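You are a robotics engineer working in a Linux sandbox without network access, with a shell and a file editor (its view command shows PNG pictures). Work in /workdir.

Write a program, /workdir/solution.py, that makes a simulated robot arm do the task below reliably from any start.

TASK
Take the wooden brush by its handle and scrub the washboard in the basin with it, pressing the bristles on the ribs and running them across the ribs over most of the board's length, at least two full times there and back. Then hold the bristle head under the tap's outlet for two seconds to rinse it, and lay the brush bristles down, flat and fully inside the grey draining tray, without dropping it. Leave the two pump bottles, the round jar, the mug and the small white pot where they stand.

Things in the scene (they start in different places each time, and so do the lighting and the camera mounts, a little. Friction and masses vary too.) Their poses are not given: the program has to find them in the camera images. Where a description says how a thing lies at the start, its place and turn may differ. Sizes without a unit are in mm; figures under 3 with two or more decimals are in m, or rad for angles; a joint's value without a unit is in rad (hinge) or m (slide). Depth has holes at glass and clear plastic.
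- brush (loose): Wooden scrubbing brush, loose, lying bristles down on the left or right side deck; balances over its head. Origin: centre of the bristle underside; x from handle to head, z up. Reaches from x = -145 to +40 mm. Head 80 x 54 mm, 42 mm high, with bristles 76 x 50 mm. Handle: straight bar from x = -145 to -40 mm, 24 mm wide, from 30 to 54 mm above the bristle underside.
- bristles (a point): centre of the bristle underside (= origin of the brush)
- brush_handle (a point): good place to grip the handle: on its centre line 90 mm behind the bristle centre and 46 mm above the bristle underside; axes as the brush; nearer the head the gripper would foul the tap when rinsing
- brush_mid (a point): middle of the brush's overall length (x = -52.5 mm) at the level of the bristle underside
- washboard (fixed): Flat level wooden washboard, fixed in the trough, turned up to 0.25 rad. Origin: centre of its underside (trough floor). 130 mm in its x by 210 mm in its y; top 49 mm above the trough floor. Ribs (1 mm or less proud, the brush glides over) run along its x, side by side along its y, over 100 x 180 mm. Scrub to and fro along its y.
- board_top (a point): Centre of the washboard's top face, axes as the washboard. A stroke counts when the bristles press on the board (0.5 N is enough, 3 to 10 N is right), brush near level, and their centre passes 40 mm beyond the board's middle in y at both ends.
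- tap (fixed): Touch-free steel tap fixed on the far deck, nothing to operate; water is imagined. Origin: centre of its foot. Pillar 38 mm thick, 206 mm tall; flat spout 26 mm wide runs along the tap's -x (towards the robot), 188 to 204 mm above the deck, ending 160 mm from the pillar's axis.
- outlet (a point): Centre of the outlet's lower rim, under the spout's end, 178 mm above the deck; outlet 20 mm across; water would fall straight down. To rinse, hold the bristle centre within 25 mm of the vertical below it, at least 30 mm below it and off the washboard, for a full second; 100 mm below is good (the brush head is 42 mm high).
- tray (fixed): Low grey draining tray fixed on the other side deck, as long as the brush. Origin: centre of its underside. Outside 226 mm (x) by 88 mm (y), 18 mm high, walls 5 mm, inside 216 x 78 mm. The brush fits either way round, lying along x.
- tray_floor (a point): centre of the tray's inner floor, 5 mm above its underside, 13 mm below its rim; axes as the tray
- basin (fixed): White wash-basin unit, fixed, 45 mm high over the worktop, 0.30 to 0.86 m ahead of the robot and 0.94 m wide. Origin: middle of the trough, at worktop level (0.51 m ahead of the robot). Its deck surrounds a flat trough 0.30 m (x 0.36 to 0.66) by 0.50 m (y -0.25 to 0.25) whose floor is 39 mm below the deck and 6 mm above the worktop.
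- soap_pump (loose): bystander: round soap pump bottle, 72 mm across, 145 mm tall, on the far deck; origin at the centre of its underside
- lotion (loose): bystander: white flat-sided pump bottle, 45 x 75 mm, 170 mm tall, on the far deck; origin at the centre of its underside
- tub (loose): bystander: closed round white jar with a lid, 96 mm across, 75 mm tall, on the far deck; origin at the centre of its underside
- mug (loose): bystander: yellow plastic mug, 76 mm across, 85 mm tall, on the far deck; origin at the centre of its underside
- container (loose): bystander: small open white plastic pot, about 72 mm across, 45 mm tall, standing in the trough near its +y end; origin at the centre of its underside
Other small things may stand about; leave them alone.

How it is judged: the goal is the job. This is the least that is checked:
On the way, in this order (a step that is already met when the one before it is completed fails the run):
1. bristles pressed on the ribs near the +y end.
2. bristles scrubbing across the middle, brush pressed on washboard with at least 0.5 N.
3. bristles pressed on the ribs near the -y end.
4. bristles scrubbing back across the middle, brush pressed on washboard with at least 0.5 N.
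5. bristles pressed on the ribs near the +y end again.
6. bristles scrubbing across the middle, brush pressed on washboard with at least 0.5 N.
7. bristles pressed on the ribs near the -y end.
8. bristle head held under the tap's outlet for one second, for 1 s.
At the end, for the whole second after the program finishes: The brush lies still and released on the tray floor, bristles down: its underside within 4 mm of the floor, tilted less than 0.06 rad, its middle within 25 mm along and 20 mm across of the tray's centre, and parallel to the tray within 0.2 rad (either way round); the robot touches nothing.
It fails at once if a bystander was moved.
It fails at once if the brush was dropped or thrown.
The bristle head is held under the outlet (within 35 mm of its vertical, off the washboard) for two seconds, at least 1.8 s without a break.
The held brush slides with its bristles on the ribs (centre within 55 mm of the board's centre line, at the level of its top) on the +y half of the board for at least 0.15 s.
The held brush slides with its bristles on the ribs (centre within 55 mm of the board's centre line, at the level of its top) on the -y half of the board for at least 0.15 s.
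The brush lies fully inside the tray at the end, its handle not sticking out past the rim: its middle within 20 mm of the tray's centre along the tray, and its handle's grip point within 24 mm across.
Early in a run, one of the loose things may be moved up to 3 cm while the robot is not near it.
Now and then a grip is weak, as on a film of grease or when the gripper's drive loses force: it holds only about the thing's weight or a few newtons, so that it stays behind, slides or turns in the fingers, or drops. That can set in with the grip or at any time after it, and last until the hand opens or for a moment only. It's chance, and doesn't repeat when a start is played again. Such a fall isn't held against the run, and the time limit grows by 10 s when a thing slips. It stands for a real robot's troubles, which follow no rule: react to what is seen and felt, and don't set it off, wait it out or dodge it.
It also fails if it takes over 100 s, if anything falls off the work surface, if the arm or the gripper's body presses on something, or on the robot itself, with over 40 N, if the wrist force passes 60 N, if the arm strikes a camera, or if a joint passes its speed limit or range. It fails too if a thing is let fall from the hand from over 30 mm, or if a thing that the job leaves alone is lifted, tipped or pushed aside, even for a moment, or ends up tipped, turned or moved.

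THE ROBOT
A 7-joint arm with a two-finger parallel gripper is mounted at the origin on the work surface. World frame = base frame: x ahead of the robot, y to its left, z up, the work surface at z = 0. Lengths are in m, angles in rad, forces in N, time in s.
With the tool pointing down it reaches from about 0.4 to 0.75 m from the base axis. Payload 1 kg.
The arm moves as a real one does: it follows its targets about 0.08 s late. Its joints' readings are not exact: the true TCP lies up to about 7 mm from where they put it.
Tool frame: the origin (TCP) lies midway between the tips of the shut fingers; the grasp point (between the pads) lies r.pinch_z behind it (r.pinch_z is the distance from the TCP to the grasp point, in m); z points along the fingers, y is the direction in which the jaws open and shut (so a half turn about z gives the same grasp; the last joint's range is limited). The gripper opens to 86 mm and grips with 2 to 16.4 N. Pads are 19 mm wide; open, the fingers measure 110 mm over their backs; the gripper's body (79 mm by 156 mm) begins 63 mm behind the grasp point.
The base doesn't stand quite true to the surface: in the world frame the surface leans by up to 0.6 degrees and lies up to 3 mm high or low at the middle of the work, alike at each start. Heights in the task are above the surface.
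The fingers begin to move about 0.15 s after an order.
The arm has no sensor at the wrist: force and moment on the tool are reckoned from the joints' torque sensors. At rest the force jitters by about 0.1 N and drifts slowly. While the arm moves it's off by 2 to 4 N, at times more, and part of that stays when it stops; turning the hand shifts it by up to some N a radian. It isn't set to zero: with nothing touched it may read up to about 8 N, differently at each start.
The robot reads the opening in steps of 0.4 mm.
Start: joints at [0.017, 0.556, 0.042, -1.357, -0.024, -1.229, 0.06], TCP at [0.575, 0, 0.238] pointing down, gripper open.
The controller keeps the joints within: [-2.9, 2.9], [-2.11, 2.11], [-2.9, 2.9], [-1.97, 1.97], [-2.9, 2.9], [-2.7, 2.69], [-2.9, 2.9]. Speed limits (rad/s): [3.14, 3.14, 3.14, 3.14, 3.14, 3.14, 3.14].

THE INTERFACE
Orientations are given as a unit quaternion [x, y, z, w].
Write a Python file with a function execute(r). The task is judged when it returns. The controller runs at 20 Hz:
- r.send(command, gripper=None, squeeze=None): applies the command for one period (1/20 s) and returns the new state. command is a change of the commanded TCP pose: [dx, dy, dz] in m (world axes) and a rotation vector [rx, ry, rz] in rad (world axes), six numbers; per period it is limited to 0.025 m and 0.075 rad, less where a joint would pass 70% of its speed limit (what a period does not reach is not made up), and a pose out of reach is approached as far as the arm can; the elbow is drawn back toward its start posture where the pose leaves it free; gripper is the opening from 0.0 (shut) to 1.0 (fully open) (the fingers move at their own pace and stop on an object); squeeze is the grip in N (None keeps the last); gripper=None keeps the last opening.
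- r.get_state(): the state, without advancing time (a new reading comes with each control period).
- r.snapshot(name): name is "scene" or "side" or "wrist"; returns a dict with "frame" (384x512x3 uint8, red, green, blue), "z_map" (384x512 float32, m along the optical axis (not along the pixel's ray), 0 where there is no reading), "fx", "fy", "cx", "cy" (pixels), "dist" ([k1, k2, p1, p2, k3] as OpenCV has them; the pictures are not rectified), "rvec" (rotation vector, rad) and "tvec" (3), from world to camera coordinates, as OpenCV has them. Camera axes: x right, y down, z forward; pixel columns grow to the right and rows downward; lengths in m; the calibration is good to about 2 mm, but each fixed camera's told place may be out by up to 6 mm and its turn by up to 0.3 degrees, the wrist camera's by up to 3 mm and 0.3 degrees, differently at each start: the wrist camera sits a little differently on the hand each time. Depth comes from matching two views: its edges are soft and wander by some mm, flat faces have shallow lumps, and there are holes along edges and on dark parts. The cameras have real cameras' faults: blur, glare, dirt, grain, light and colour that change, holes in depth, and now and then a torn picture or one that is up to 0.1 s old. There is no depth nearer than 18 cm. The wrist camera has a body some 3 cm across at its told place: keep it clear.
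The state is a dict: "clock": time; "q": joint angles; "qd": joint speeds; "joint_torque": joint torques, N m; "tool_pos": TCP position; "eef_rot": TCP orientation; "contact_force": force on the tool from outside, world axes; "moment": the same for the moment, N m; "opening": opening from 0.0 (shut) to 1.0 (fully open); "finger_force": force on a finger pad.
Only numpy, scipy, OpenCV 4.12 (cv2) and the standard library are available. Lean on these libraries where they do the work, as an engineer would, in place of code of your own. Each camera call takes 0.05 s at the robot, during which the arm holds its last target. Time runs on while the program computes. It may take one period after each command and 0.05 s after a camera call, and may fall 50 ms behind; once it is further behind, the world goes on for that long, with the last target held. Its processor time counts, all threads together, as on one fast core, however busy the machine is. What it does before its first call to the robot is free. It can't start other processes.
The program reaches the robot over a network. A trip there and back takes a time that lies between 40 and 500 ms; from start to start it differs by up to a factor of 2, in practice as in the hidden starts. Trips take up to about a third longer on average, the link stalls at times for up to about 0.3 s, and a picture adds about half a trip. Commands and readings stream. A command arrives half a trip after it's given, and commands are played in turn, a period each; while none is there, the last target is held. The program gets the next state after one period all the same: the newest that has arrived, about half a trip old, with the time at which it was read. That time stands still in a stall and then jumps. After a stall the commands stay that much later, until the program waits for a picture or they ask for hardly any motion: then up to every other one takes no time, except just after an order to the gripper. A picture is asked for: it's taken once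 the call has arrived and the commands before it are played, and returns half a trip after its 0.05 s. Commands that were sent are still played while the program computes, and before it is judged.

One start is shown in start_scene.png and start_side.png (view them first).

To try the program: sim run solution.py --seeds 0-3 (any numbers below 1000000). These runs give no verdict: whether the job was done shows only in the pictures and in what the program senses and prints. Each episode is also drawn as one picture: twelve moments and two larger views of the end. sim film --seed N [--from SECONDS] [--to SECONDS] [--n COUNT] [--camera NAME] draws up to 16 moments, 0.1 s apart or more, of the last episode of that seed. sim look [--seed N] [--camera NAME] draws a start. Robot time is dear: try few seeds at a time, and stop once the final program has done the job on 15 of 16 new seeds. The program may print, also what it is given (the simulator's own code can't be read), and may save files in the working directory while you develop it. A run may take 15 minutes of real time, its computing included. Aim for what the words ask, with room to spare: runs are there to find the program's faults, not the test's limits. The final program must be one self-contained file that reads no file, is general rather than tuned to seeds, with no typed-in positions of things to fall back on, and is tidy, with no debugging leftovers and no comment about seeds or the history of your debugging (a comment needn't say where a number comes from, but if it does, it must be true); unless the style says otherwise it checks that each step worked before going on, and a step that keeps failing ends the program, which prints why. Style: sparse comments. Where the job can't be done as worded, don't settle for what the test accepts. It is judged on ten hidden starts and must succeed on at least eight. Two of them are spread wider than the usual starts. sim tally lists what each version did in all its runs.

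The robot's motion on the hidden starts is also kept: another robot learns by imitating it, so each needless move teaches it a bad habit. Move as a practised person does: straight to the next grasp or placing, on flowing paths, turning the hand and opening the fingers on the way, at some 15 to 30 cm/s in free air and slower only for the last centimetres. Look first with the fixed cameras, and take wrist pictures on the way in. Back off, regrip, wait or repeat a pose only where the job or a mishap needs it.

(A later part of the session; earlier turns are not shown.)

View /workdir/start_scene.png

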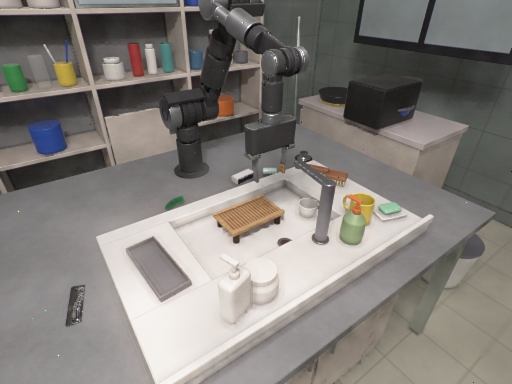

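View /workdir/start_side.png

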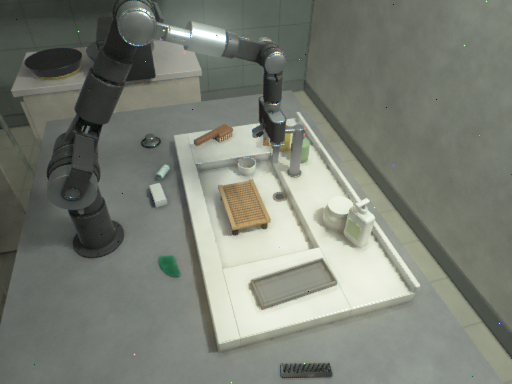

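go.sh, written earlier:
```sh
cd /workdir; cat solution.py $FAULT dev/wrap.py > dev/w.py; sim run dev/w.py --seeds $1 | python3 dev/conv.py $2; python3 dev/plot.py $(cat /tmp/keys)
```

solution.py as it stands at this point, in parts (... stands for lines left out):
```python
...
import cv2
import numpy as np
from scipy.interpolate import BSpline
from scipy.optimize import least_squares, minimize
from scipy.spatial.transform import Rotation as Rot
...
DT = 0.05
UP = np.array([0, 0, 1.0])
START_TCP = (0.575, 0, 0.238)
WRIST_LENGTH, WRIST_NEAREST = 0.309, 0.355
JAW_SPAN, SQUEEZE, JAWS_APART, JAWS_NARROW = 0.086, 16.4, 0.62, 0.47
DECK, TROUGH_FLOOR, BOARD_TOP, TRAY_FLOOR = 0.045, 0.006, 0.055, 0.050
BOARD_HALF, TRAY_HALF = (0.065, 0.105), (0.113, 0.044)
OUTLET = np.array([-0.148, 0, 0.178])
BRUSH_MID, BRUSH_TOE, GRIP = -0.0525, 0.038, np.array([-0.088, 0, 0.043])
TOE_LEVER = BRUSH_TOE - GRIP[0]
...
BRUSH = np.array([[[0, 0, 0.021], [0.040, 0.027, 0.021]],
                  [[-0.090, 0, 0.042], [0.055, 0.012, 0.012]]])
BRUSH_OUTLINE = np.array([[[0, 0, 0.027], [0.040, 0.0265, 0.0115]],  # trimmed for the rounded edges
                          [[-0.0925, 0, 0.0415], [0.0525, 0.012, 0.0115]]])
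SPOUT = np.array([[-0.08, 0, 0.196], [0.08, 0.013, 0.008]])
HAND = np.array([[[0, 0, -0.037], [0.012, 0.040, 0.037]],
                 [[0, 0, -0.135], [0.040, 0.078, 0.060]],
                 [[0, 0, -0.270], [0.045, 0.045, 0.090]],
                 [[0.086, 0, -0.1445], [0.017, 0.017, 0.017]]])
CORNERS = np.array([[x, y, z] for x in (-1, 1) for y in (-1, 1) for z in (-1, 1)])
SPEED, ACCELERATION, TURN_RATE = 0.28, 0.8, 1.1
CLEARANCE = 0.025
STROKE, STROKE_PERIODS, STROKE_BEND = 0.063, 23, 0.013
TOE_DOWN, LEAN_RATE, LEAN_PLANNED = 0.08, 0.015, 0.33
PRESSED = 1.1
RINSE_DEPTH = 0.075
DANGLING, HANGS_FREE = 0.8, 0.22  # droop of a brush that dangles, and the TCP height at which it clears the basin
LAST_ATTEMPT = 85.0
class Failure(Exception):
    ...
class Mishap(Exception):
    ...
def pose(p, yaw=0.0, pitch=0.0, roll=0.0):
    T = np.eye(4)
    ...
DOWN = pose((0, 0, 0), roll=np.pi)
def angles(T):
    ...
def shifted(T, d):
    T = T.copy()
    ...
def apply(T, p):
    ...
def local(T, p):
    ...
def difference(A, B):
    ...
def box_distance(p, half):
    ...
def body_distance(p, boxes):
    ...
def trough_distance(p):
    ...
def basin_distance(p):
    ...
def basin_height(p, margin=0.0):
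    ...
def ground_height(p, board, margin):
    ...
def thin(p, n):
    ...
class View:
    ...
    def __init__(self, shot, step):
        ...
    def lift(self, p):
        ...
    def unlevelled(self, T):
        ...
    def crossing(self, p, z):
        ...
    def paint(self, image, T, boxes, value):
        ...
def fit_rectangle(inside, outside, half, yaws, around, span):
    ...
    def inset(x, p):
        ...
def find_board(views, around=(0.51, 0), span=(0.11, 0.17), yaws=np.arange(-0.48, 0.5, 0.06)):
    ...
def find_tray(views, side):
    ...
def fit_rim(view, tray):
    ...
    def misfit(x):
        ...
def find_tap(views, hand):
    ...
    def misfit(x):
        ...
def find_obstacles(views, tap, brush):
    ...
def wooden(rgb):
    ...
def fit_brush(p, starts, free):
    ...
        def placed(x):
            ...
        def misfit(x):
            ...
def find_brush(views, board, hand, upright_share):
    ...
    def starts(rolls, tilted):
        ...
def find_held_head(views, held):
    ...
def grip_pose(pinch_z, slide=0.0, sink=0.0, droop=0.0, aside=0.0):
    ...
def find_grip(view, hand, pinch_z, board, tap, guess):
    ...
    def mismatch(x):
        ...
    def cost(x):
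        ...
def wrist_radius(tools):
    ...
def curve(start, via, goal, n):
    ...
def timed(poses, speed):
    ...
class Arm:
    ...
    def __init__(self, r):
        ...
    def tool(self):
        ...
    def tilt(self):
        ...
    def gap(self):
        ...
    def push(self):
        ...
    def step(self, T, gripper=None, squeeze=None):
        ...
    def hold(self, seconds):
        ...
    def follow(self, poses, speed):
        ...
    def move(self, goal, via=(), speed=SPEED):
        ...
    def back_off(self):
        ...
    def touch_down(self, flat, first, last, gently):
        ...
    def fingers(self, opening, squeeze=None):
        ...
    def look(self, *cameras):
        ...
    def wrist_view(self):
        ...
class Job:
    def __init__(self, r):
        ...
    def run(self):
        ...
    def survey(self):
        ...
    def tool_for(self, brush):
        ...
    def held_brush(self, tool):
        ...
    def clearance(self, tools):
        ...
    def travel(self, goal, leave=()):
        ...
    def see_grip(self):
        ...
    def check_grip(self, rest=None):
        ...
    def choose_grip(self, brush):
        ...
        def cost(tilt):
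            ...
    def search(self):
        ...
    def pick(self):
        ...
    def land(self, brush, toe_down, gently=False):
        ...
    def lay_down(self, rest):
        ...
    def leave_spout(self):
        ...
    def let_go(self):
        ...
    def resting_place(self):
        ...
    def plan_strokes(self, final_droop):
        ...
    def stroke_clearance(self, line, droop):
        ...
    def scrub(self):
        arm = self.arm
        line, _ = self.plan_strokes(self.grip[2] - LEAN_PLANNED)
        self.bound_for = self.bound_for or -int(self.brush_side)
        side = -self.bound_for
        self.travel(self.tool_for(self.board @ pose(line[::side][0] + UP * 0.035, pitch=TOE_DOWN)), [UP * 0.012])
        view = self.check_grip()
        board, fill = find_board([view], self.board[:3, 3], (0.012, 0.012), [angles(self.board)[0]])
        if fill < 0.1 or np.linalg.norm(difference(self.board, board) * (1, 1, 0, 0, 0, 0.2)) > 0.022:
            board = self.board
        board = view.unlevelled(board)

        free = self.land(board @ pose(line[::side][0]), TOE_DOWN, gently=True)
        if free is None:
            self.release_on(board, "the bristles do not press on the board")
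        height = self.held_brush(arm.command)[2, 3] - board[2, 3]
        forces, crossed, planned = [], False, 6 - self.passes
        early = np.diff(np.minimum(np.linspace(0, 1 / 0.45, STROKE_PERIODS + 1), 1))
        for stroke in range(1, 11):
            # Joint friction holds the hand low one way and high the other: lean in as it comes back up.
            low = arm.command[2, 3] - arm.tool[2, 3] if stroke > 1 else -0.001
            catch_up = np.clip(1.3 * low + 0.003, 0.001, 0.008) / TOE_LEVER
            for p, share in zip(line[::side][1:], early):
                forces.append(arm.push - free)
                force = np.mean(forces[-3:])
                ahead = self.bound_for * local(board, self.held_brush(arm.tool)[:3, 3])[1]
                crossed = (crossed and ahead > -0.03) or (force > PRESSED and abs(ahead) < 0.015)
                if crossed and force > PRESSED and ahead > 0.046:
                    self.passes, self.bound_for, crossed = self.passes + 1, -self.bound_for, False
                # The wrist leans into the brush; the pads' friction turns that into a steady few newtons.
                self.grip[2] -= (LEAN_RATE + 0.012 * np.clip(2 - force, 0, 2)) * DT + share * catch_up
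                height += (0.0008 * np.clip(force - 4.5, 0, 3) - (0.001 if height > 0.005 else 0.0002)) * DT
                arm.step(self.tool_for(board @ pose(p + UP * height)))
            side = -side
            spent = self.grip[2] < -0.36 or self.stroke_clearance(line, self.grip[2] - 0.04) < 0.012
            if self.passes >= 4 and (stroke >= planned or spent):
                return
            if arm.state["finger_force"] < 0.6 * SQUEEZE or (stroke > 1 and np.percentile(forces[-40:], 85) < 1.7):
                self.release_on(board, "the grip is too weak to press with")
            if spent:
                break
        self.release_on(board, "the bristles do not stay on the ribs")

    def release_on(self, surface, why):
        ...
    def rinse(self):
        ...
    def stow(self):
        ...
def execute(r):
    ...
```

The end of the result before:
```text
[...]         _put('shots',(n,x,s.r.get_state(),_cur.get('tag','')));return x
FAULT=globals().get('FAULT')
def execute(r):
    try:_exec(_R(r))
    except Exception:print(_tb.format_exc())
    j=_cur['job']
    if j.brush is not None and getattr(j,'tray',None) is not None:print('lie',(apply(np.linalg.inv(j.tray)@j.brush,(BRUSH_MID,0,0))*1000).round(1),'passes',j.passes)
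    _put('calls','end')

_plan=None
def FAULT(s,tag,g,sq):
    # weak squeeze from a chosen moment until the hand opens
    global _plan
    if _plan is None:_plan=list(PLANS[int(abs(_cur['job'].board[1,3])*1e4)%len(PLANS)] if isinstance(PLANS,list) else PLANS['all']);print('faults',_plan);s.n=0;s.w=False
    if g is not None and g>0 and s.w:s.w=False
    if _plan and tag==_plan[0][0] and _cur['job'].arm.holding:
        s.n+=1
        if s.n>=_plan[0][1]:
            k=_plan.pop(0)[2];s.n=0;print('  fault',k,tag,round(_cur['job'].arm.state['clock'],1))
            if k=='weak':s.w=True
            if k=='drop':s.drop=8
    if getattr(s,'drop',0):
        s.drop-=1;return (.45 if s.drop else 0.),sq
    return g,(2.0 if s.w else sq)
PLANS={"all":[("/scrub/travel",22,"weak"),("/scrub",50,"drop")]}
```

```bash
cd /workdir && sed -n 355,628p solution.py
```

```text

def grip_pose(pinch_z, slide=0.0, sink=0.0, droop=0.0, aside=0.0):
    """The tool's pose in the frame of a brush that has slid, sunk and drooped in the fingers."""
    return pose(GRIP + (-slide, aside, sink), pitch=-droop) @ shifted(DOWN, -UP * pinch_z)


def find_grip(view, hand, pinch_z, board, tap, guess):
    """(slide, sink, droop, aside) of the held brush from its outline, and how well that matches.

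    The brush is too near the wrist camera for depth, so it shows as a hole; a drooping head stands above the ground.
    """
    seen = view.holes.astype(np.uint8)
    q = local(hand, view.p)
    hanging = ((np.linalg.norm(q, axis=1) < 0.15) & (np.abs(q[:, 1]) < 0.035)
               & (view.p[:, 2] > ground_height(view.p, board, 0.012) + 0.024))
    patch = np.zeros_like(seen)
    patch[view.vu[hanging, 0], view.vu[hanging, 1]] = 1
    seen = cv2.medianBlur(seen | cv2.morphologyEx(patch, cv2.MORPH_CLOSE, np.ones((5, 5), np.uint8)), 5)

    judged = view.paint(np.zeros_like(seen), hand, [((0.06, 0, 0.05), (0.12, 0.045, 0.07))], 1)
    view.paint(judged, hand, [((0, 0, -0.04), (0.015, 0.06, 0.044))], 0)
    view.paint(judged, tap, [(SPOUT[0] - (0, 0, 0.005), SPOUT[1] + 0.014)], 0)
    seen &= judged

    def mismatch(x):
        brush = hand @ np.linalg.inv(grip_pose(pinch_z, *x))
        drawn = view.paint(np.zeros_like(seen), brush, BRUSH_OUTLINE, 1) & judged
        return cv2.countNonZero(drawn ^ seen) / max(cv2.countNonZero(drawn | seen), 1)

    def cost(x):
        return mismatch(x) + 100 * (x[1] ** 2 + x[3] ** 2)

    x0 = np.array(guess, float)
    if cost(x0) > 0.15:
        x0 = np.array(min(((slide, 0, droop, x0[3]) for slide in np.arange(-0.03, 0.05, 0.015)
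                           for droop in np.arange(-0.45, 1.6, 0.15)), key=cost))
    simplex = x0 + np.r_[np.zeros((1, 4)), np.diag([0.003, 0.003, 0.06, 0.002])]
    x = minimize(cost, x0, method="Nelder-Mead", bounds=[(-0.045, 0.055), (-0.03, 0.03), (-0.8, 1.62), (-0.01, 0.01)],
                 options=dict(initial_simplex=simplex, maxfev=90)).x
    return x, 1 - mismatch(x)


# ---------------------------------------------------------------- moving

def wrist_radius(tools):
    tools = np.asarray(tools)
    return np.linalg.norm(tools[..., :2, 3] - WRIST_LENGTH * tools[..., :2, 2], axis=-1)


def curve(start, via, goal, n):
    """n tool poses on a spline from start to goal that rounds the corners at `via`."""
    control = np.array([start[:3, 3], *via, goal[:3, 3]])
    k = min(2, len(control) - 1)
    knots = np.r_[[0] * k, np.linspace(0, 1, len(control) - k + 1), [1] * k]
    p = BSpline(knots, control, k)(np.linspace(0, 1, 300))
    s = np.r_[0, np.cumsum(np.linalg.norm(np.diff(p, axis=0), axis=1) + 1e-9)]
    u = np.linspace(0, 1, n)
    turn = np.clip((u - 0.08) / 0.8, 0, 1)
    turn = turn * turn * (3 - 2 * turn)
    poses = np.tile(np.eye(4), (n, 1, 1))
    poses[:, :3, 3] = np.column_stack([np.interp(u * s[-1], s, c) for c in p.T])
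    # Blending yaw as a number, not by the shortest way, keeps the last joint inside its range.
    a, b = angles(start @ DOWN), angles(goal @ DOWN)
    poses[:, :3, :3] = Rot.from_euler("ZYX", a + np.outer(turn, b - a)).as_matrix() @ DOWN[:3, :3]
    return poses


def timed(poses, speed):
    """The path `poses` as one pose per control period, within the limits on speed and acceleration."""
    p, turns = poses[:, :3, 3], Rot.from_matrix(poses[:, :3, :3])
    step = np.diff(p, axis=0)
    radius = wrist_radius(poses)
    # Near the base the elbow has to swing wide for every centimetre inward.
    inward = np.diff(radius) * np.clip((0.48 - radius[1:]) / 0.025, 0, 1.8)
    turning = (turns[1:] * turns[:-1].inv()).magnitude() * SPEED / TURN_RATE
    ds = np.linalg.norm(np.c_[step, inward, turning], axis=1) + 1e-7
    bend = np.linalg.norm(np.diff(step / ds[:, None], axis=0), axis=1) / ds[1:]
    v = np.r_[0, np.minimum(speed, np.sqrt(1.3 * ACCELERATION / (bend + 1e-6))), 0]
    for i in range(1, len(v)):
        v[i] = min(v[i], np.sqrt(v[i - 1] ** 2 + 2 * ACCELERATION * ds[i - 1]))
    for i in range(len(v) - 2, -1, -1):
        v[i] = min(v[i], np.sqrt(v[i + 1] ** 2 + 2 * ACCELERATION * ds[i]))
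    t = np.r_[0, np.cumsum(2 * ds / (v[1:] + v[:-1]))]
    index = np.interp(np.arange(-2, t[-1] / DT + 4) * DT, t, np.arange(len(t)))
    index = np.convolve(index, np.ones(4) / 4, "valid")
    for i, w in zip(*np.divmod(np.minimum(index, len(t) - 1 - 1e-9), 1)):
        T = (1 - w) * poses[int(i)] + w * poses[int(i) + 1]
        T[:3, :3] = Rot.from_matrix(T[:3, :3]).as_matrix()
        yield T


class Arm:
    """Keeps track of the commanded tool pose and watches grip and force at every step."""

    def __init__(self, r):
        self.r = r
        self.state = r.get_state()
        self.command = shifted(DOWN, START_TCP)
        self.rest_force = np.array(self.state["contact_force"])
        self.holding = False

    @property
    def tool(self):
        T = np.eye(4)
        T[:3, :3] = Rot.from_quat(np.array(self.state["eef_rot"])).as_matrix()
        T[:3, 3] = self.state["tool_pos"]
        return T

    @property
    def tilt(self):
        """How far the hand is told to lean back, away from the brush head."""
        return -angles(self.command @ DOWN)[1]

    @property
    def gap(self):
        return self.state["opening"] * JAW_SPAN

    @property
    def push(self):
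        return self.state["contact_force"][2]

    def step(self, T, gripper=None, squeeze=None):
        self.state = self.r.send(difference(self.command, T), gripper=gripper, squeeze=squeeze)
        self.command = T
        if self.holding and self.gap < 0.018:
            self.holding = False
            raise Mishap("the brush has left the fingers")

    def hold(self, seconds):
        for _ in range(round(seconds / DT)):
            self.step(self.command)

    def follow(self, poses, speed):
        for T in timed(poses, speed):
            self.step(T)
            if np.linalg.norm(self.state["contact_force"] - self.rest_force) > 22:
                self.back_off()
                raise Mishap("the hand ran into something")

    def move(self, goal, via=(), speed=SPEED):
        self.follow(curve(self.command, via, goal, 80), speed)

    def back_off(self):
        for T in timed(curve(self.command, (), shifted(self.tool, UP * 0.01), 20), SPEED):
            self.step(T)

    def touch_down(self, flat, first, last, gently):
        """Creep down from `first` to `last` above the pose `flat` until contact is felt.

        Returns the force read in free air, or None.
        """
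        at_rest, start = self.push, shifted(flat, UP * first)
        self.move(start, [start[:3, 3] + UP * 0.7 * (self.command[2, 3] - start[2, 3])], speed=0.2)
        readings = []
        while (height := self.command[2, 3] - flat[2, 3]) > last:
            self.step(shifted(self.command, -UP * DT * (0.005 if gently and height < 0.005 else 0.014)))
            readings.append(self.push)
            free = (at_rest + np.median(readings[:14])) / 2
            if self.tool[2, 3] < start[2, 3] and min(readings[-2:]) > free + 1.8:
                return free
        return None

    def fingers(self, opening, squeeze=None):
        """Order the fingers, and wait until they squeeze the handle, have shut, or have let go of it."""
        self.step(self.command, opening, squeeze)
        for _ in range(40):
            self.step(self.command)
            if opening > 0 and self.gap > 0.03:
                break
            if opening == 0 and (self.gap < 0.012 or (self.gap < 0.031 and self.state["finger_force"] > 3)):
                break

    def look(self, *cameras):
        views = []
        for camera in cameras:
            for _ in range(4):
                view = View(self.r.snapshot(camera), 2 if camera == "wrist" else 1)
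                if view.usable:
                    break
            else:
                raise Failure(f"the {camera} camera does not show the basin")
            views.append(view)
        self.state = self.r.get_state()
        return views

    def wrist_view(self):
        self.hold(0.15)
        view, = self.look("wrist")
        # What the controller could not reach is not made up, so the command may have fallen short.
        if np.linalg.norm(difference(self.command, self.tool) * (1, 1, 1, 0.15, 0.15, 0.15)) > 0.006:
            self.hold(0.4)
            self.command = self.tool
            view, = self.look("wrist")
        return view


# ---------------------------------------------------------------- the job

class Job:
    def __init__(self, r):
        self.arm = Arm(r)
        self.pinch_z = r.pinch_z
        self.grip = np.zeros(4)  # slide, sink, droop, aside: see grip_pose
        self.brush = None  # where it was last seen or let go
        self.passes, self.bound_for = 0, 0  # pressed passes over the board, and the end the next one leads to
        self.steps = [self.scrub, self.rinse, self.stow]

    def run(self):
        self.survey()
        for _ in range(8):
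            try:
                if self.passes >= 4 and self.steps[0] == self.scrub:
                    self.steps.pop(0)
                self.pick()
                while self.steps:
                    self.steps[0]()
                    self.steps.pop(0)
                return
            except Mishap as mishap:
                why = str(mishap)
                print(f"{self.arm.state['clock']:.1f} s: {why}")
                self.let_go()
            if self.arm.state["clock"] > LAST_ATTEMPT:
                break
        raise Failure(f"too many mishaps, last of all: {why}")

    def survey(self):
        for _ in range(4):
            views = self.arm.look("scene", "side")
            self.board, board = find_board(views)
            self.tap, tap = find_tap(views, self.arm.tool)
            self.brush, brush = find_brush(views, self.board, self.arm.tool, 0)
            self.tray, tray = find_tray(views, -np.sign(self.brush[1, 3])) if brush else (None, 0)
            found = {"washboard": board > 0.5, "tap": tap > 0.6, "brush": brush > 0.25, "tray": tray > 0.15}
            if all(found.values()):
                self.obstacles = find_obstacles(views, self.tap, self.brush)
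                self.brush_side = np.sign(self.brush[1, 3])
                return
        raise Failure("cannot find the " + ", ".join(name for name in found if not found[name]))

    def tool_for(self, brush):
        return brush @ grip_pose(self.pinch_z, *self.grip)

    def held_brush(self, tool):
        return tool @ np.linalg.inv(grip_pose(self.pinch_z, *self.grip))

    def clearance(self, tools):
        to_brush = self.held_brush(np.eye(4))
        gaps = []
        for tool in tools:
            near = self.obstacles[np.linalg.norm(self.obstacles[:, :2] - tool[:2, 3], axis=1) < 0.19]
            gap = body_distance(local(tool, near), HAND).min(initial=1)
            if self.arm.holding:
                gap = min(gap, body_distance(local(tool @ to_brush, near), BRUSH).min(initial=1))
            gaps.append(gap)
        return np.array(gaps)

    def travel(self, goal, leave=()):
        """Move to goal on the most direct arc that keeps clear of the tap and the bystanders."""
        start = self.arm.command
        first = [start[:3, 3] + d for d in leave]
        a, b = (first or [start[:3, 3]])[-1], goal[:3, 3]
        best = None
        for back, rise in ((0, 0), (0.025, 0), (0, 0.03), (0.05, 0), (0.03, 0.03), (0.08, 0), (0.06, 0.06),
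                           (0.12, 0), (0.12, 0.08), (0.17, 0.03)):
            via = first + [a + w * (b - a) + (-back, 0, rise) for w in (0.25, 0.75)]
            tools = curve(start, via, goal, 20)
            gaps = self.clearance(tools)
            s = np.linspace(0, 1, 20) * np.linalg.norm(np.diff(tools[:, :3, 3], axis=0), axis=1).sum()
            wanted = np.minimum(CLEARANCE, np.minimum(gaps[0] + 0.1 * s, gaps[-1] + 0.1 * s[::-1]))
            lack = (wanted - gaps).max()
            cost = lack + 0.06 * (back + rise) + 0.5 * max(WRIST_NEAREST - wrist_radius(tools).min(), 0)
            if best is None or cost < best[0]:
                best = cost, via
```

```bash
cd /workdir && python3 - <<'E'
s=open('solution.py').read()
old='''        board = view.unlevelled(board)

        free'''
new='''        # The board's ends may lie outside this picture, so it has less say along the board.
        along = local(self.board, board[:3, 3])[1]
        board = view.unlevelled(shifted(board, self.board[:3, 1] * (np.clip(along, -0.008, 0.008) - along)))

        free'''
assert old in s
open('solution.py','w').write(s.replace(old,new))
f=open('dev/f1.py').read()
f=f[:f.index('PLANS={')].replace('s.drop=8','s.drop=14')+'PLANS={"all":[("/rinse/travel",7,"drop")]}\n'
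open('dev/f1.py','w').write(f)
E
FAULT=dev/f1.py bash dev/go.sh 9; python3 dev/audit.py
```

```text
seed 9: ran (35.43 s, 0.27 s of it while the program computed)
  {'wrist_N': 3.12, 'joint_speed': 0.44}
    log 332982
        0.5 find_board [526.7, -71.1, 55.0, 0.098, 0.0, 0.0] 0.97 (20 ms)
        0.5 find_tap [769.3, -34.5, 45.0, -0.211, 0.0, 0.0] 0.99 (4 ms)
        0.5 find_brush [467.8, -292.8, 44.7, 0.285, 0.0, 0.0] 0.96 (20 ms)
        0.5 find_tray [550.2, 313.4, 50.0, 0.046, 0.0, 0.0] 0.35 (12 ms)
        3.4 find_brush [491.3, -282.3, 44.8, 0.303, 0.0, 0.0] 1.00 (21 ms)
        6.1 find_grip [-0.0021, 0.0015, 0.1601, 0.0002] 0.99 (23 ms)
        7.8 find_grip [-0.0014, 0.0002, 0.1563, 0.001] 0.98 (18 ms)
        7.8 find_board [523.4, -38.1, 55.0, 0.094, 0.0, 0.0] 0.33 (24 ms)
        9.2 touch felt 8.6 cmd 4.6 free -2.178104984899223
            passes 5 grip [-0.001  0.    -0.135  0.001]
       20.0 find_brush [502.0, -133.1, 54.6, 0.309, 0.0, 0.0] 0.93 (18 ms)
       22.2 find_brush [508.9, -134.5, 54.8, 0.301, 0.0, 0.0] 1.00 (18 ms)
       24.7 find_grip [-0.0017, 0.0011, -0.0125, -0.0012] 0.98 (20 ms)
       28.1 find_held_head [3.3069, 0.2107, 10.2] 0.00 (9 ms)
       30.4 find_grip [-0.0014, 0.0014, 0.2837, 0.0013] 0.98 (37 ms)
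       30.4 fit_rim [551.9, 311.4, 50.0, 0.047, 0.0, 0.0] 1.00 (12 ms)
       34.0 find_brush [605.9, 312.7, 49.9, 0.024, 0.0, 0.0] 1.00 (20 ms)
       34.0 fit_rim [552.1, 312.1, 50.0, 0.047, 0.0, 0.0] 1.00 (8 ms)
      end
    faults [('/rinse/travel', 7, 'drop')]
      fault drop /rinse/travel 16.4
    17.6 s: the brush has left the fingers
    done
    lie [ 1.6  0.  -0.1] passes 5
1 run
['film_63']
332982 clear mm [ 56.  27. 101.  44.] ['/pick/travel', '/pick/travel', '/scrub', '/pick/travel'] qd 7 1.17 /scrub/travel q3min -0.19 rinse 11.3 ffmin 16.3
```

View /workdir/pics/z.png

```bash
cd /workdir && cat dev/audit.py; ls -t *.png */*.png | head
```

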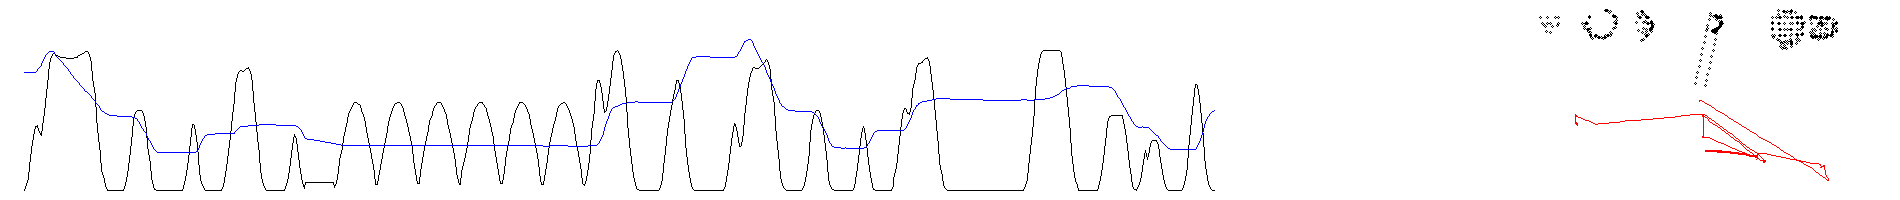

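```text
import sys,pickle,itertools; sys.path.insert(0,'.')
from solution import *
np.set_printoptions(precision=2,suppress=True,linewidth=220)
def tool(s):
    T=np.eye(4);T[:3,:3]=Rot.from_quat(s['eef_rot']).as_matrix();T[:3,3]=s['tool_pos'];return T
rows=[]
for k in open('/tmp/keys').read().split():
    L=pickle.load(open(f'data/run_{k}.pkl','rb'));J=L['job'];S=L['steps'];ob=J['obstacles']
    T=[tool(s[0]) for s in S];t=np.array([s[0]['clock'] for s in S]);P=np.array([x[:3,3] for x in T])
    c=np.array([box_distance(local(x,ob)[:,None]-HAND[:,0],HAND[:,1]).min(0) for x in T]);c[t<2.2,0]=1
    qd=np.array([s[0]['qd'] for s in S]);i,j=np.unravel_index(abs(qd).argmax(),qd.shape)
    on=np.array([s[2]=='/rinse' for s in S]);o=apply(J['tap'],OUTLET);B=np.array([(x@np.linalg.inv(grip_pose(.0115,*J['grip'][:2],0)))[:3,3] for x in T])
    near=(np.linalg.norm(B[:,:2]-o[:2],axis=1)<.025)&(B[:,2]>.1)
    print(k,'clear mm',(c.min(0)*1000).round(),[S[m][2] for m in c.argmin(0)],'qd',j+1,qd[i,j].round(2),S[i][2],'q3min',min(s[0]['q'][2] for s in S).round(2),'rinse %.1f'%(np.ptp(t[near]) if near.any() else 0),'ffmin',round(min(s[0]['finger_force'] for s in S if s[2] in('/scrub','/rinse')),1))
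    im=np.full((200,1500,3),255,np.uint8);C=np.array([s[1][:3,3] for s in S]);v=np.r_[0,np.linalg.norm(np.diff(C,axis=0),axis=1)/.05]
    cv2.polylines(im,[np.c_[t*36,190-v*500].astype(np.int32)],False,(0,0,0))
    cv2.polylines(im,[np.c_[t*36,190-P[:,2]*500].astype(np.int32)],False,(255,0,0))
    im2=np.full((200,400,3),255,np.uint8);f=lambda p:np.c_[200-p[:,1]*400,330-p[:,0]*400].astype(np.int32)
    cv2.polylines(im2,[f(P)],False,(0,0,255));[cv2.circle(im2,tuple(map(int,p)),1,(0,0,0)) for p in f(ob)]
    rows.append(np.hstack([im,im2]))
cv2.imwrite('pics/z.png',np.vstack(rows[:8]))
pics/z.png
pics/plot.png
pics/film_63_9.png
pics/film_62_12.png
pics/film_62_9.png
pics/film_60_12.png
pics/film_60_5.png
pics/film_58_107.png
pics/film_58_106.png
pics/film_58_105.png
```

```bash
cd /workdir && sim run solution.py --seeds 200-203
```

```text
seed 200: ran (28.51 s, 0.08 s of it while the program computed)
  peaks (forces smoothed over 0.04 s; joint_speed as a share of its limit): {'wrist_N': 6.38, 'joint_speed': 0.43}
  printed:
    done
seed 201: ran (35.4 s, 0.09 s of it while the program computed)
  peaks (forces smoothed over 0.04 s; joint_speed as a share of its limit): {'wrist_N': 6.09, 'joint_speed': 0.39}
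  printed:
    9.0 s: the brush has slipped in the fingers
    done
seed 202: ran (27.7 s, 0.07 s of it while the program computed)
  peaks (forces smoothed over 0.04 s; joint_speed as a share of its limit): {'wrist_N': 7.65, 'joint_speed': 0.28}
  printed:
    done
seed 203: ran (28.22 s, 0.09 s of it while the program computed)
  peaks (forces smoothed over 0.04 s; joint_speed as a share of its limit): {'wrist_N': 6.3, 'joint_speed': 0.48}
  printed:
    done
seed 200 drawn, picture: /workdir/pics/film_67_200.png
seed 201 drawn, picture: /workdir/pics/film_67_201.png
seed 202 drawn, picture: /workdir/pics/film_67_202.png
seed 203 drawn, picture: /workdir/pics/film_67_203.png
4 run
```

View /workdir/pics/film_67_201.png

View /workdir/pics/film_67_200.png

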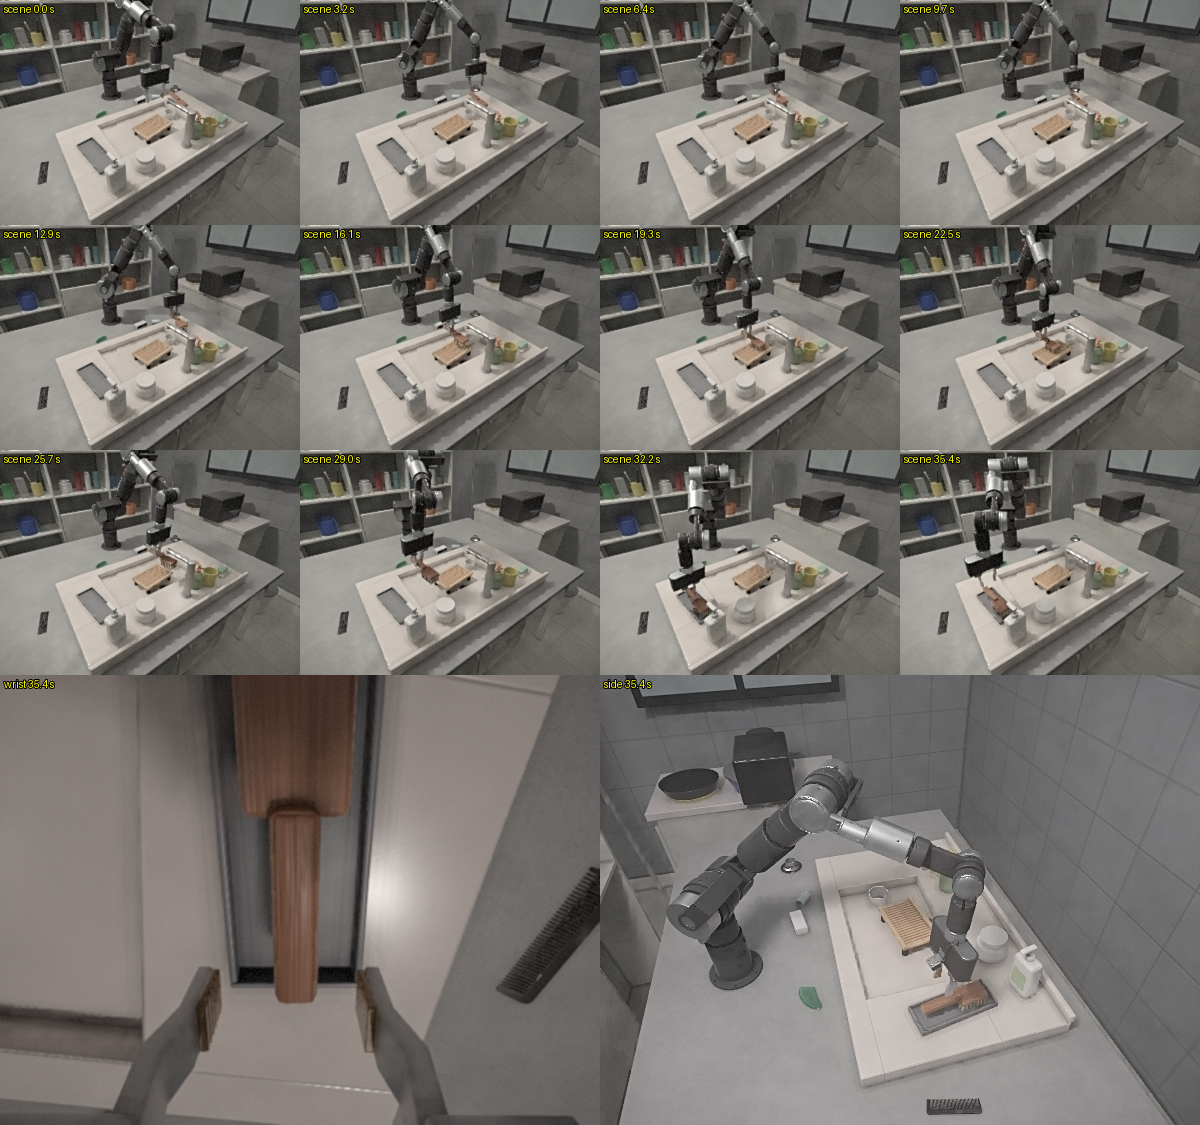

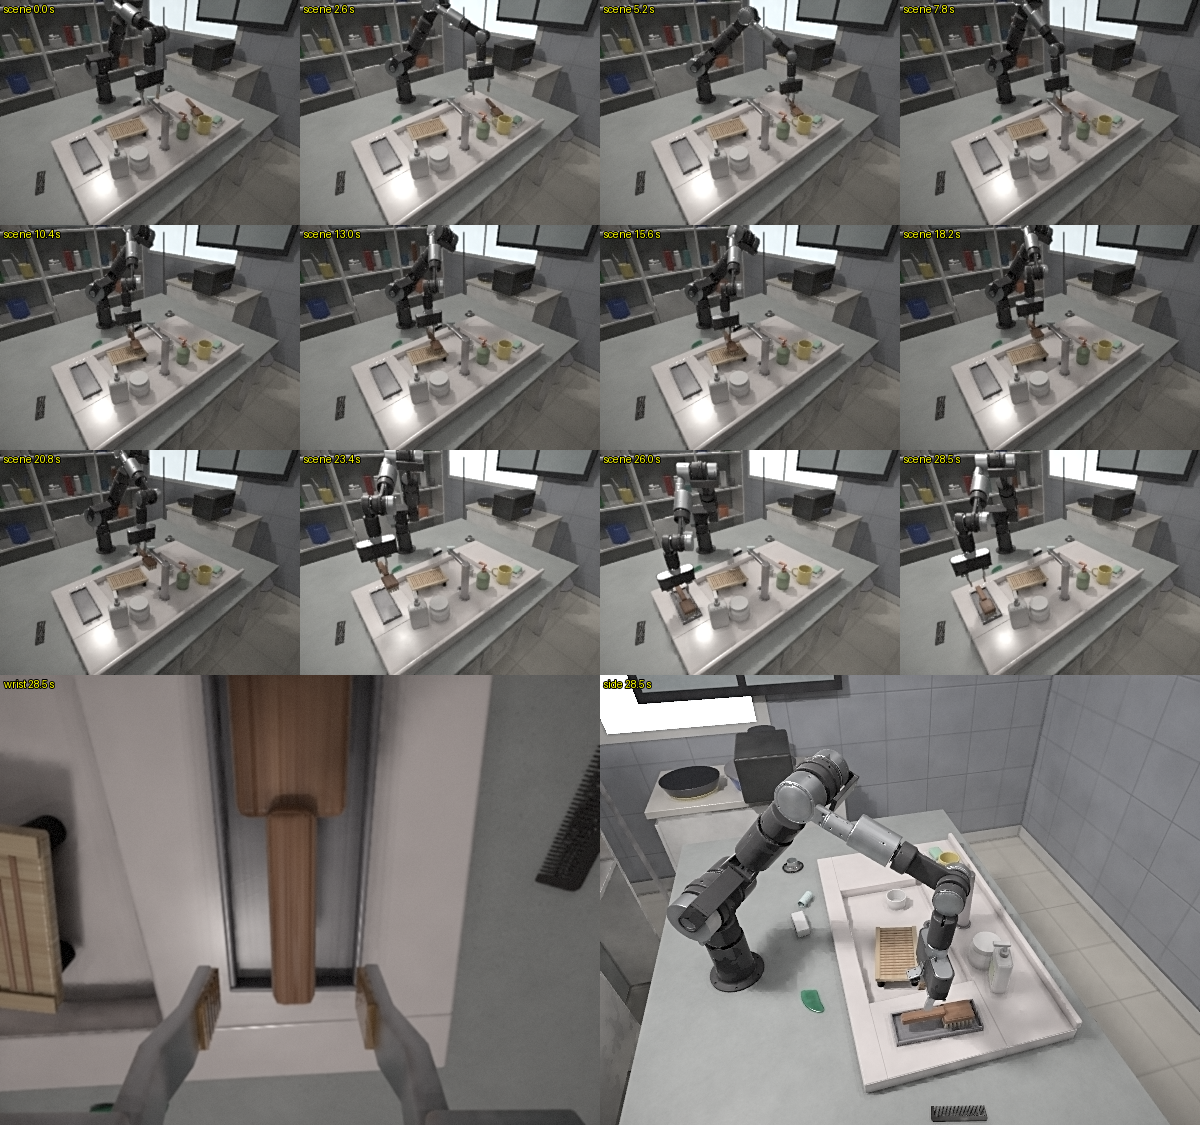

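```bash
cd /workdir && sim run solution.py --seeds 204-209
```

```text
seed 204: ran (28.7 s)
  peaks (forces smoothed over 0.04 s; joint_speed as a share of its limit): {'wrist_N': 3.31, 'joint_speed': 0.31}
  printed:
    done
seed 205: ran (32.26 s, 0.09 s of it while the program computed)
  peaks (forces smoothed over 0.04 s; joint_speed as a share of its limit): {'wrist_N': 5.93, 'joint_speed': 0.46}
  printed:
    6.2 s: the brush has left the fingers
    done
seed 206: ran (28.99 s, 0.15 s of it while the program computed)
  peaks (forces smoothed over 0.04 s; joint_speed as a share of its limit): {'wrist_N': 2.66, 'joint_speed': 0.34}
  printed:
    done
seed 207: ran (28.87 s, 0.16 s of it while the program computed)
  peaks (forces smoothed over 0.04 s; joint_speed as a share of its limit): {'wrist_N': 5.19, 'joint_speed': 0.41}
  printed:
    done
seed 208: ran (29.14 s, 0.13 s of it while the program computed)
  peaks (forces smoothed over 0.04 s; joint_speed as a share of its limit): {'wrist_N': 6.47, 'joint_speed': 0.23}
  printed:
    done
seed 209: ran (32.12 s, 0.07 s of it while the program computed)
  peaks (forces smoothed over 0.04 s; joint_speed as a share of its limit): {'wrist_N': 9.05, 'joint_speed': 0.24}
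  printed:
    7.7 s: the brush has slipped in the fingers
    done
seed 204 drawn, picture: /workdir/pics/film_73_204.png
seed 205 drawn, picture: /workdir/pics/film_73_205.png
seed 206 drawn, picture: /workdir/pics/film_73_206.png
seed 207 drawn, picture: /workdir/pics/film_73_207.png
seed 208 drawn, picture: /workdir/pics/film_73_208.png
seed 209 drawn, picture: /workdir/pics/film_73_209.png
6 run
```

```bash
cd /workdir && sim run solution.py --seeds 210-215; sim tally | tail -4
```

```text
seed 210: ran (28.78 s, 0.05 s of it while the program computed)
  peaks (forces smoothed over 0.04 s; joint_speed as a share of its limit): {'wrist_N': 6.71, 'joint_speed': 0.3}
  printed:
    done
seed 211: ran (27.42 s, 0.13 s of it while the program computed)
  peaks (forces smoothed over 0.04 s; joint_speed as a share of its limit): {'wrist_N': 4.18, 'joint_speed': 0.26}
  printed:
    done
seed 212: ran (27.18 s, 0.05 s of it while the program computed)
  peaks (forces smoothed over 0.04 s; joint_speed as a share of its limit): {'wrist_N': 4.15, 'joint_speed': 0.23}
  printed:
    done
seed 213: ran (27.65 s)
  peaks (forces smoothed over 0.04 s; joint_speed as a share of its limit): {'wrist_N': 3.26, 'joint_speed': 0.36}
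  printed:
    done
seed 214: ran (29.92 s, 0.09 s of it while the program computed)
  peaks (forces smoothed over 0.04 s; joint_speed as a share of its limit): {'wrist_N': 6.74, 'joint_speed': 0.26}
  printed:
    done
seed 215: ran (27.92 s, 0.07 s of it while the program computed)
  peaks (forces smoothed over 0.04 s; joint_speed as a share of its limit): {'wrist_N': 3.94, 'joint_speed': 0.2}
  printed:
    done
seed 210 drawn, picture: /workdir/pics/film_79_210.png
seed 211 drawn, picture: /workdir/pics/film_79_211.png
seed 212 drawn, picture: /workdir/pics/film_79_212.png
seed 213 drawn, picture: /workdir/pics/film_79_213.png
seed 214 drawn, picture: /workdir/pics/film_79_214.png
seed 215 drawn, picture: /workdir/pics/film_79_215.png
6 run
version 15, dev/w.py: 2 runs, on seeds 5,12; peak wrist force 46 N, highest fall 21 mm, largest shift of a thing to be left alone 0 mm
version 16, dev/w.py: 2 runs, on seeds 9,12; peak wrist force 8 N, highest fall 1 mm, largest shift of a thing to be left alone 0 mm
version 17, dev/w.py: 1 runs, on seeds 9; peak wrist force 3 N, highest fall 24 mm, largest shift of a thing to be left alone 0 mm
version 18, solution.py as it stands: 16 runs, on seeds 200-215; peak wrist force 9 N, highest fall 0 mm, largest shift of a thing to be left alone 0 mm
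```

```bash
cd /workdir && python3 - <<'E'
import cv2,glob,numpy as np
T=[]
for s in range(200,216):
    f=sorted(glob.glob(f'pics/film_*_{s}.png'))[-1];im=cv2.imread(f)[675:]
    t=np.hstack([cv2.resize(im[:,150:450],(200,300)),cv2.resize(im[130:440,780:1130],(339,300))])
    cv2.putText(t,str(s),(5,22),0,.7,(0,255,255),2);T.append(t)
cv2.imwrite('pics/ends.png',np.vstack([np.hstack(T[i:i+4]) for i in range(0,16,4)]))
E
python3 -m pyflakes solution.py 2>&1 | head; grep -n "open(\|seed\|debug" solution.py
```

View /workdir/pics/ends.png

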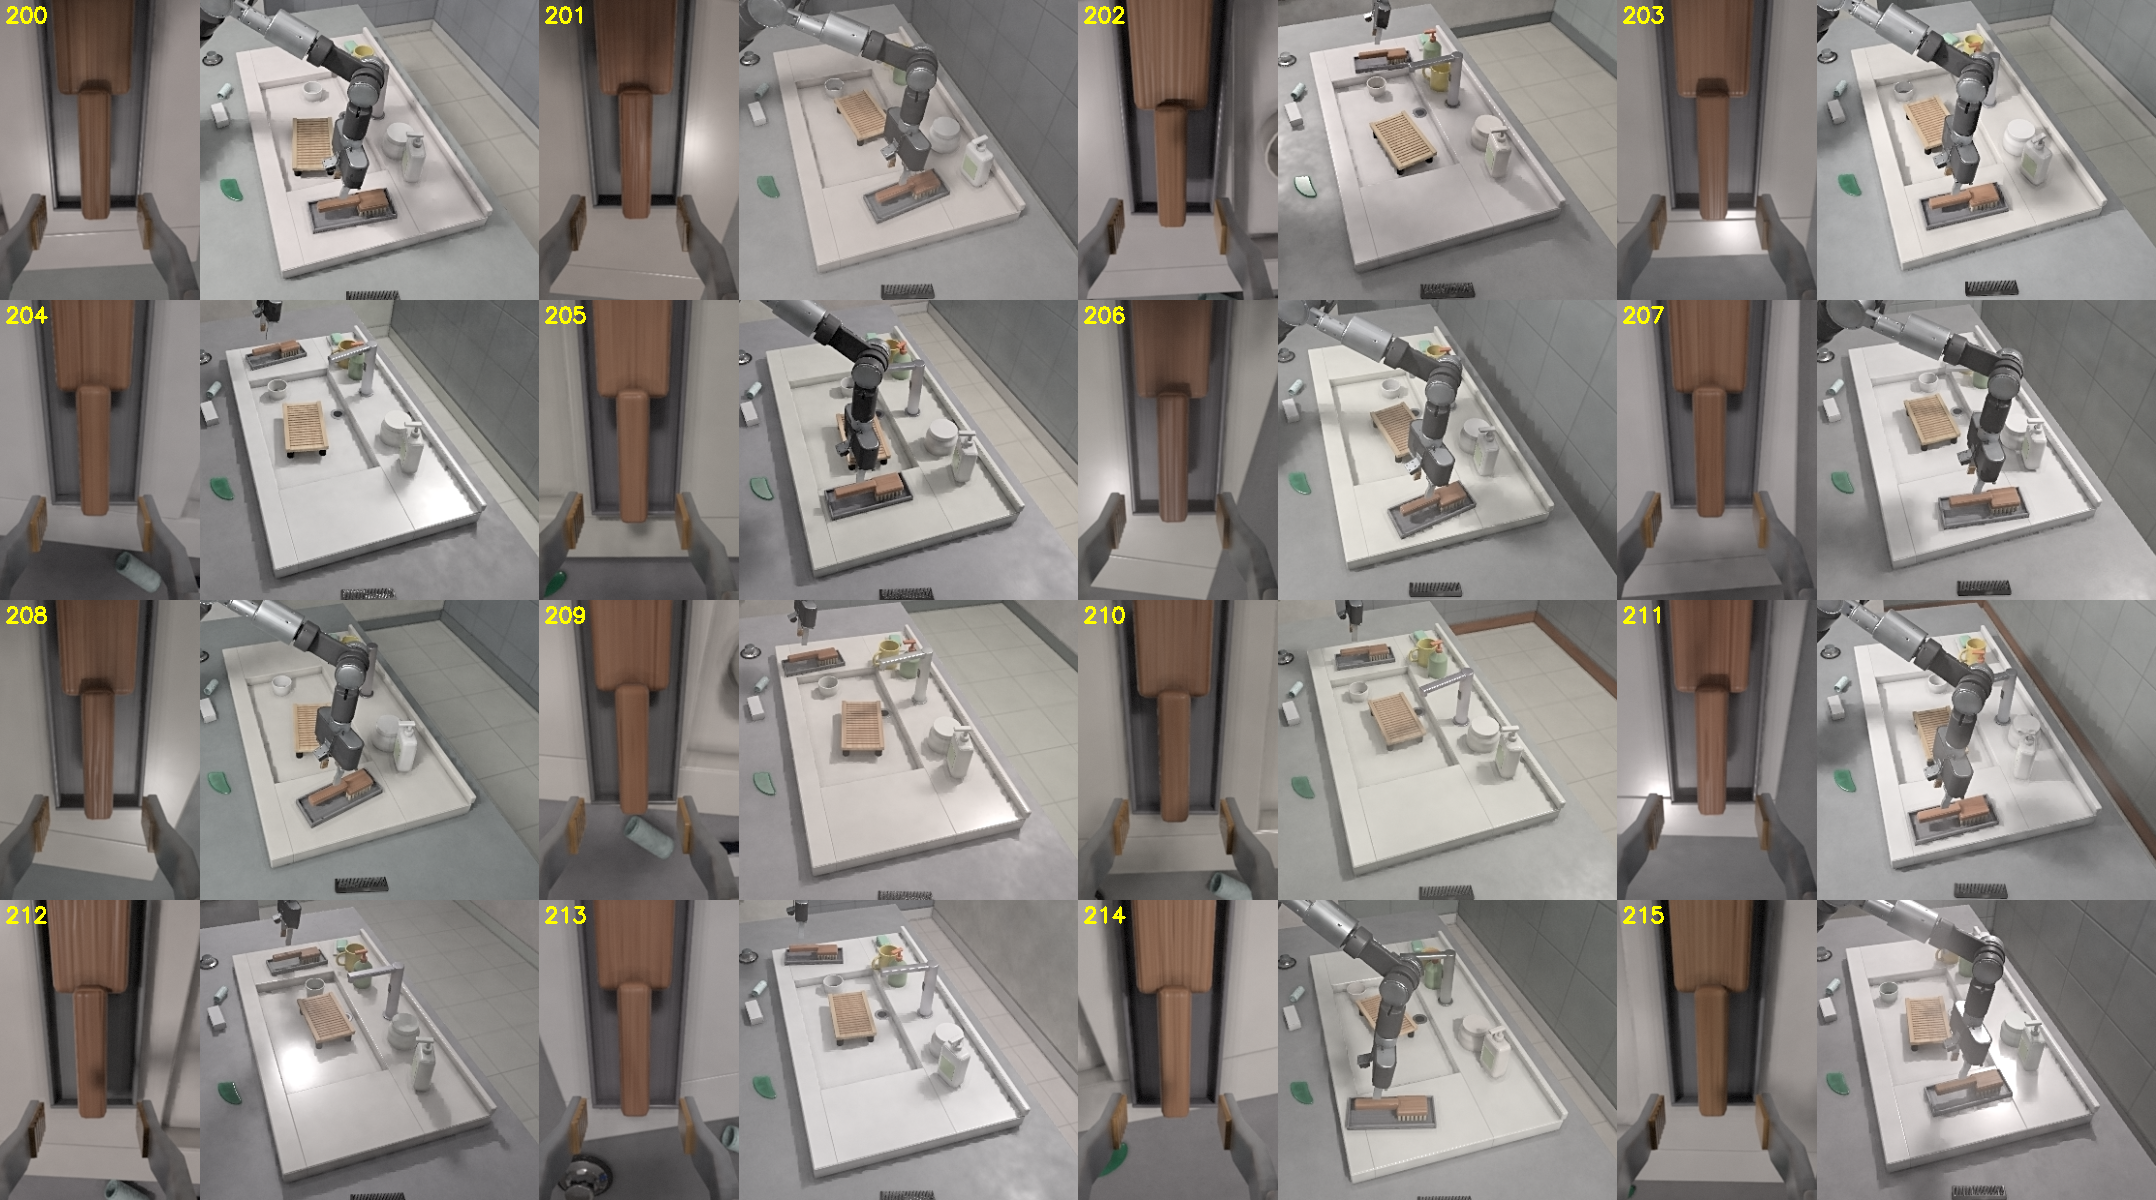

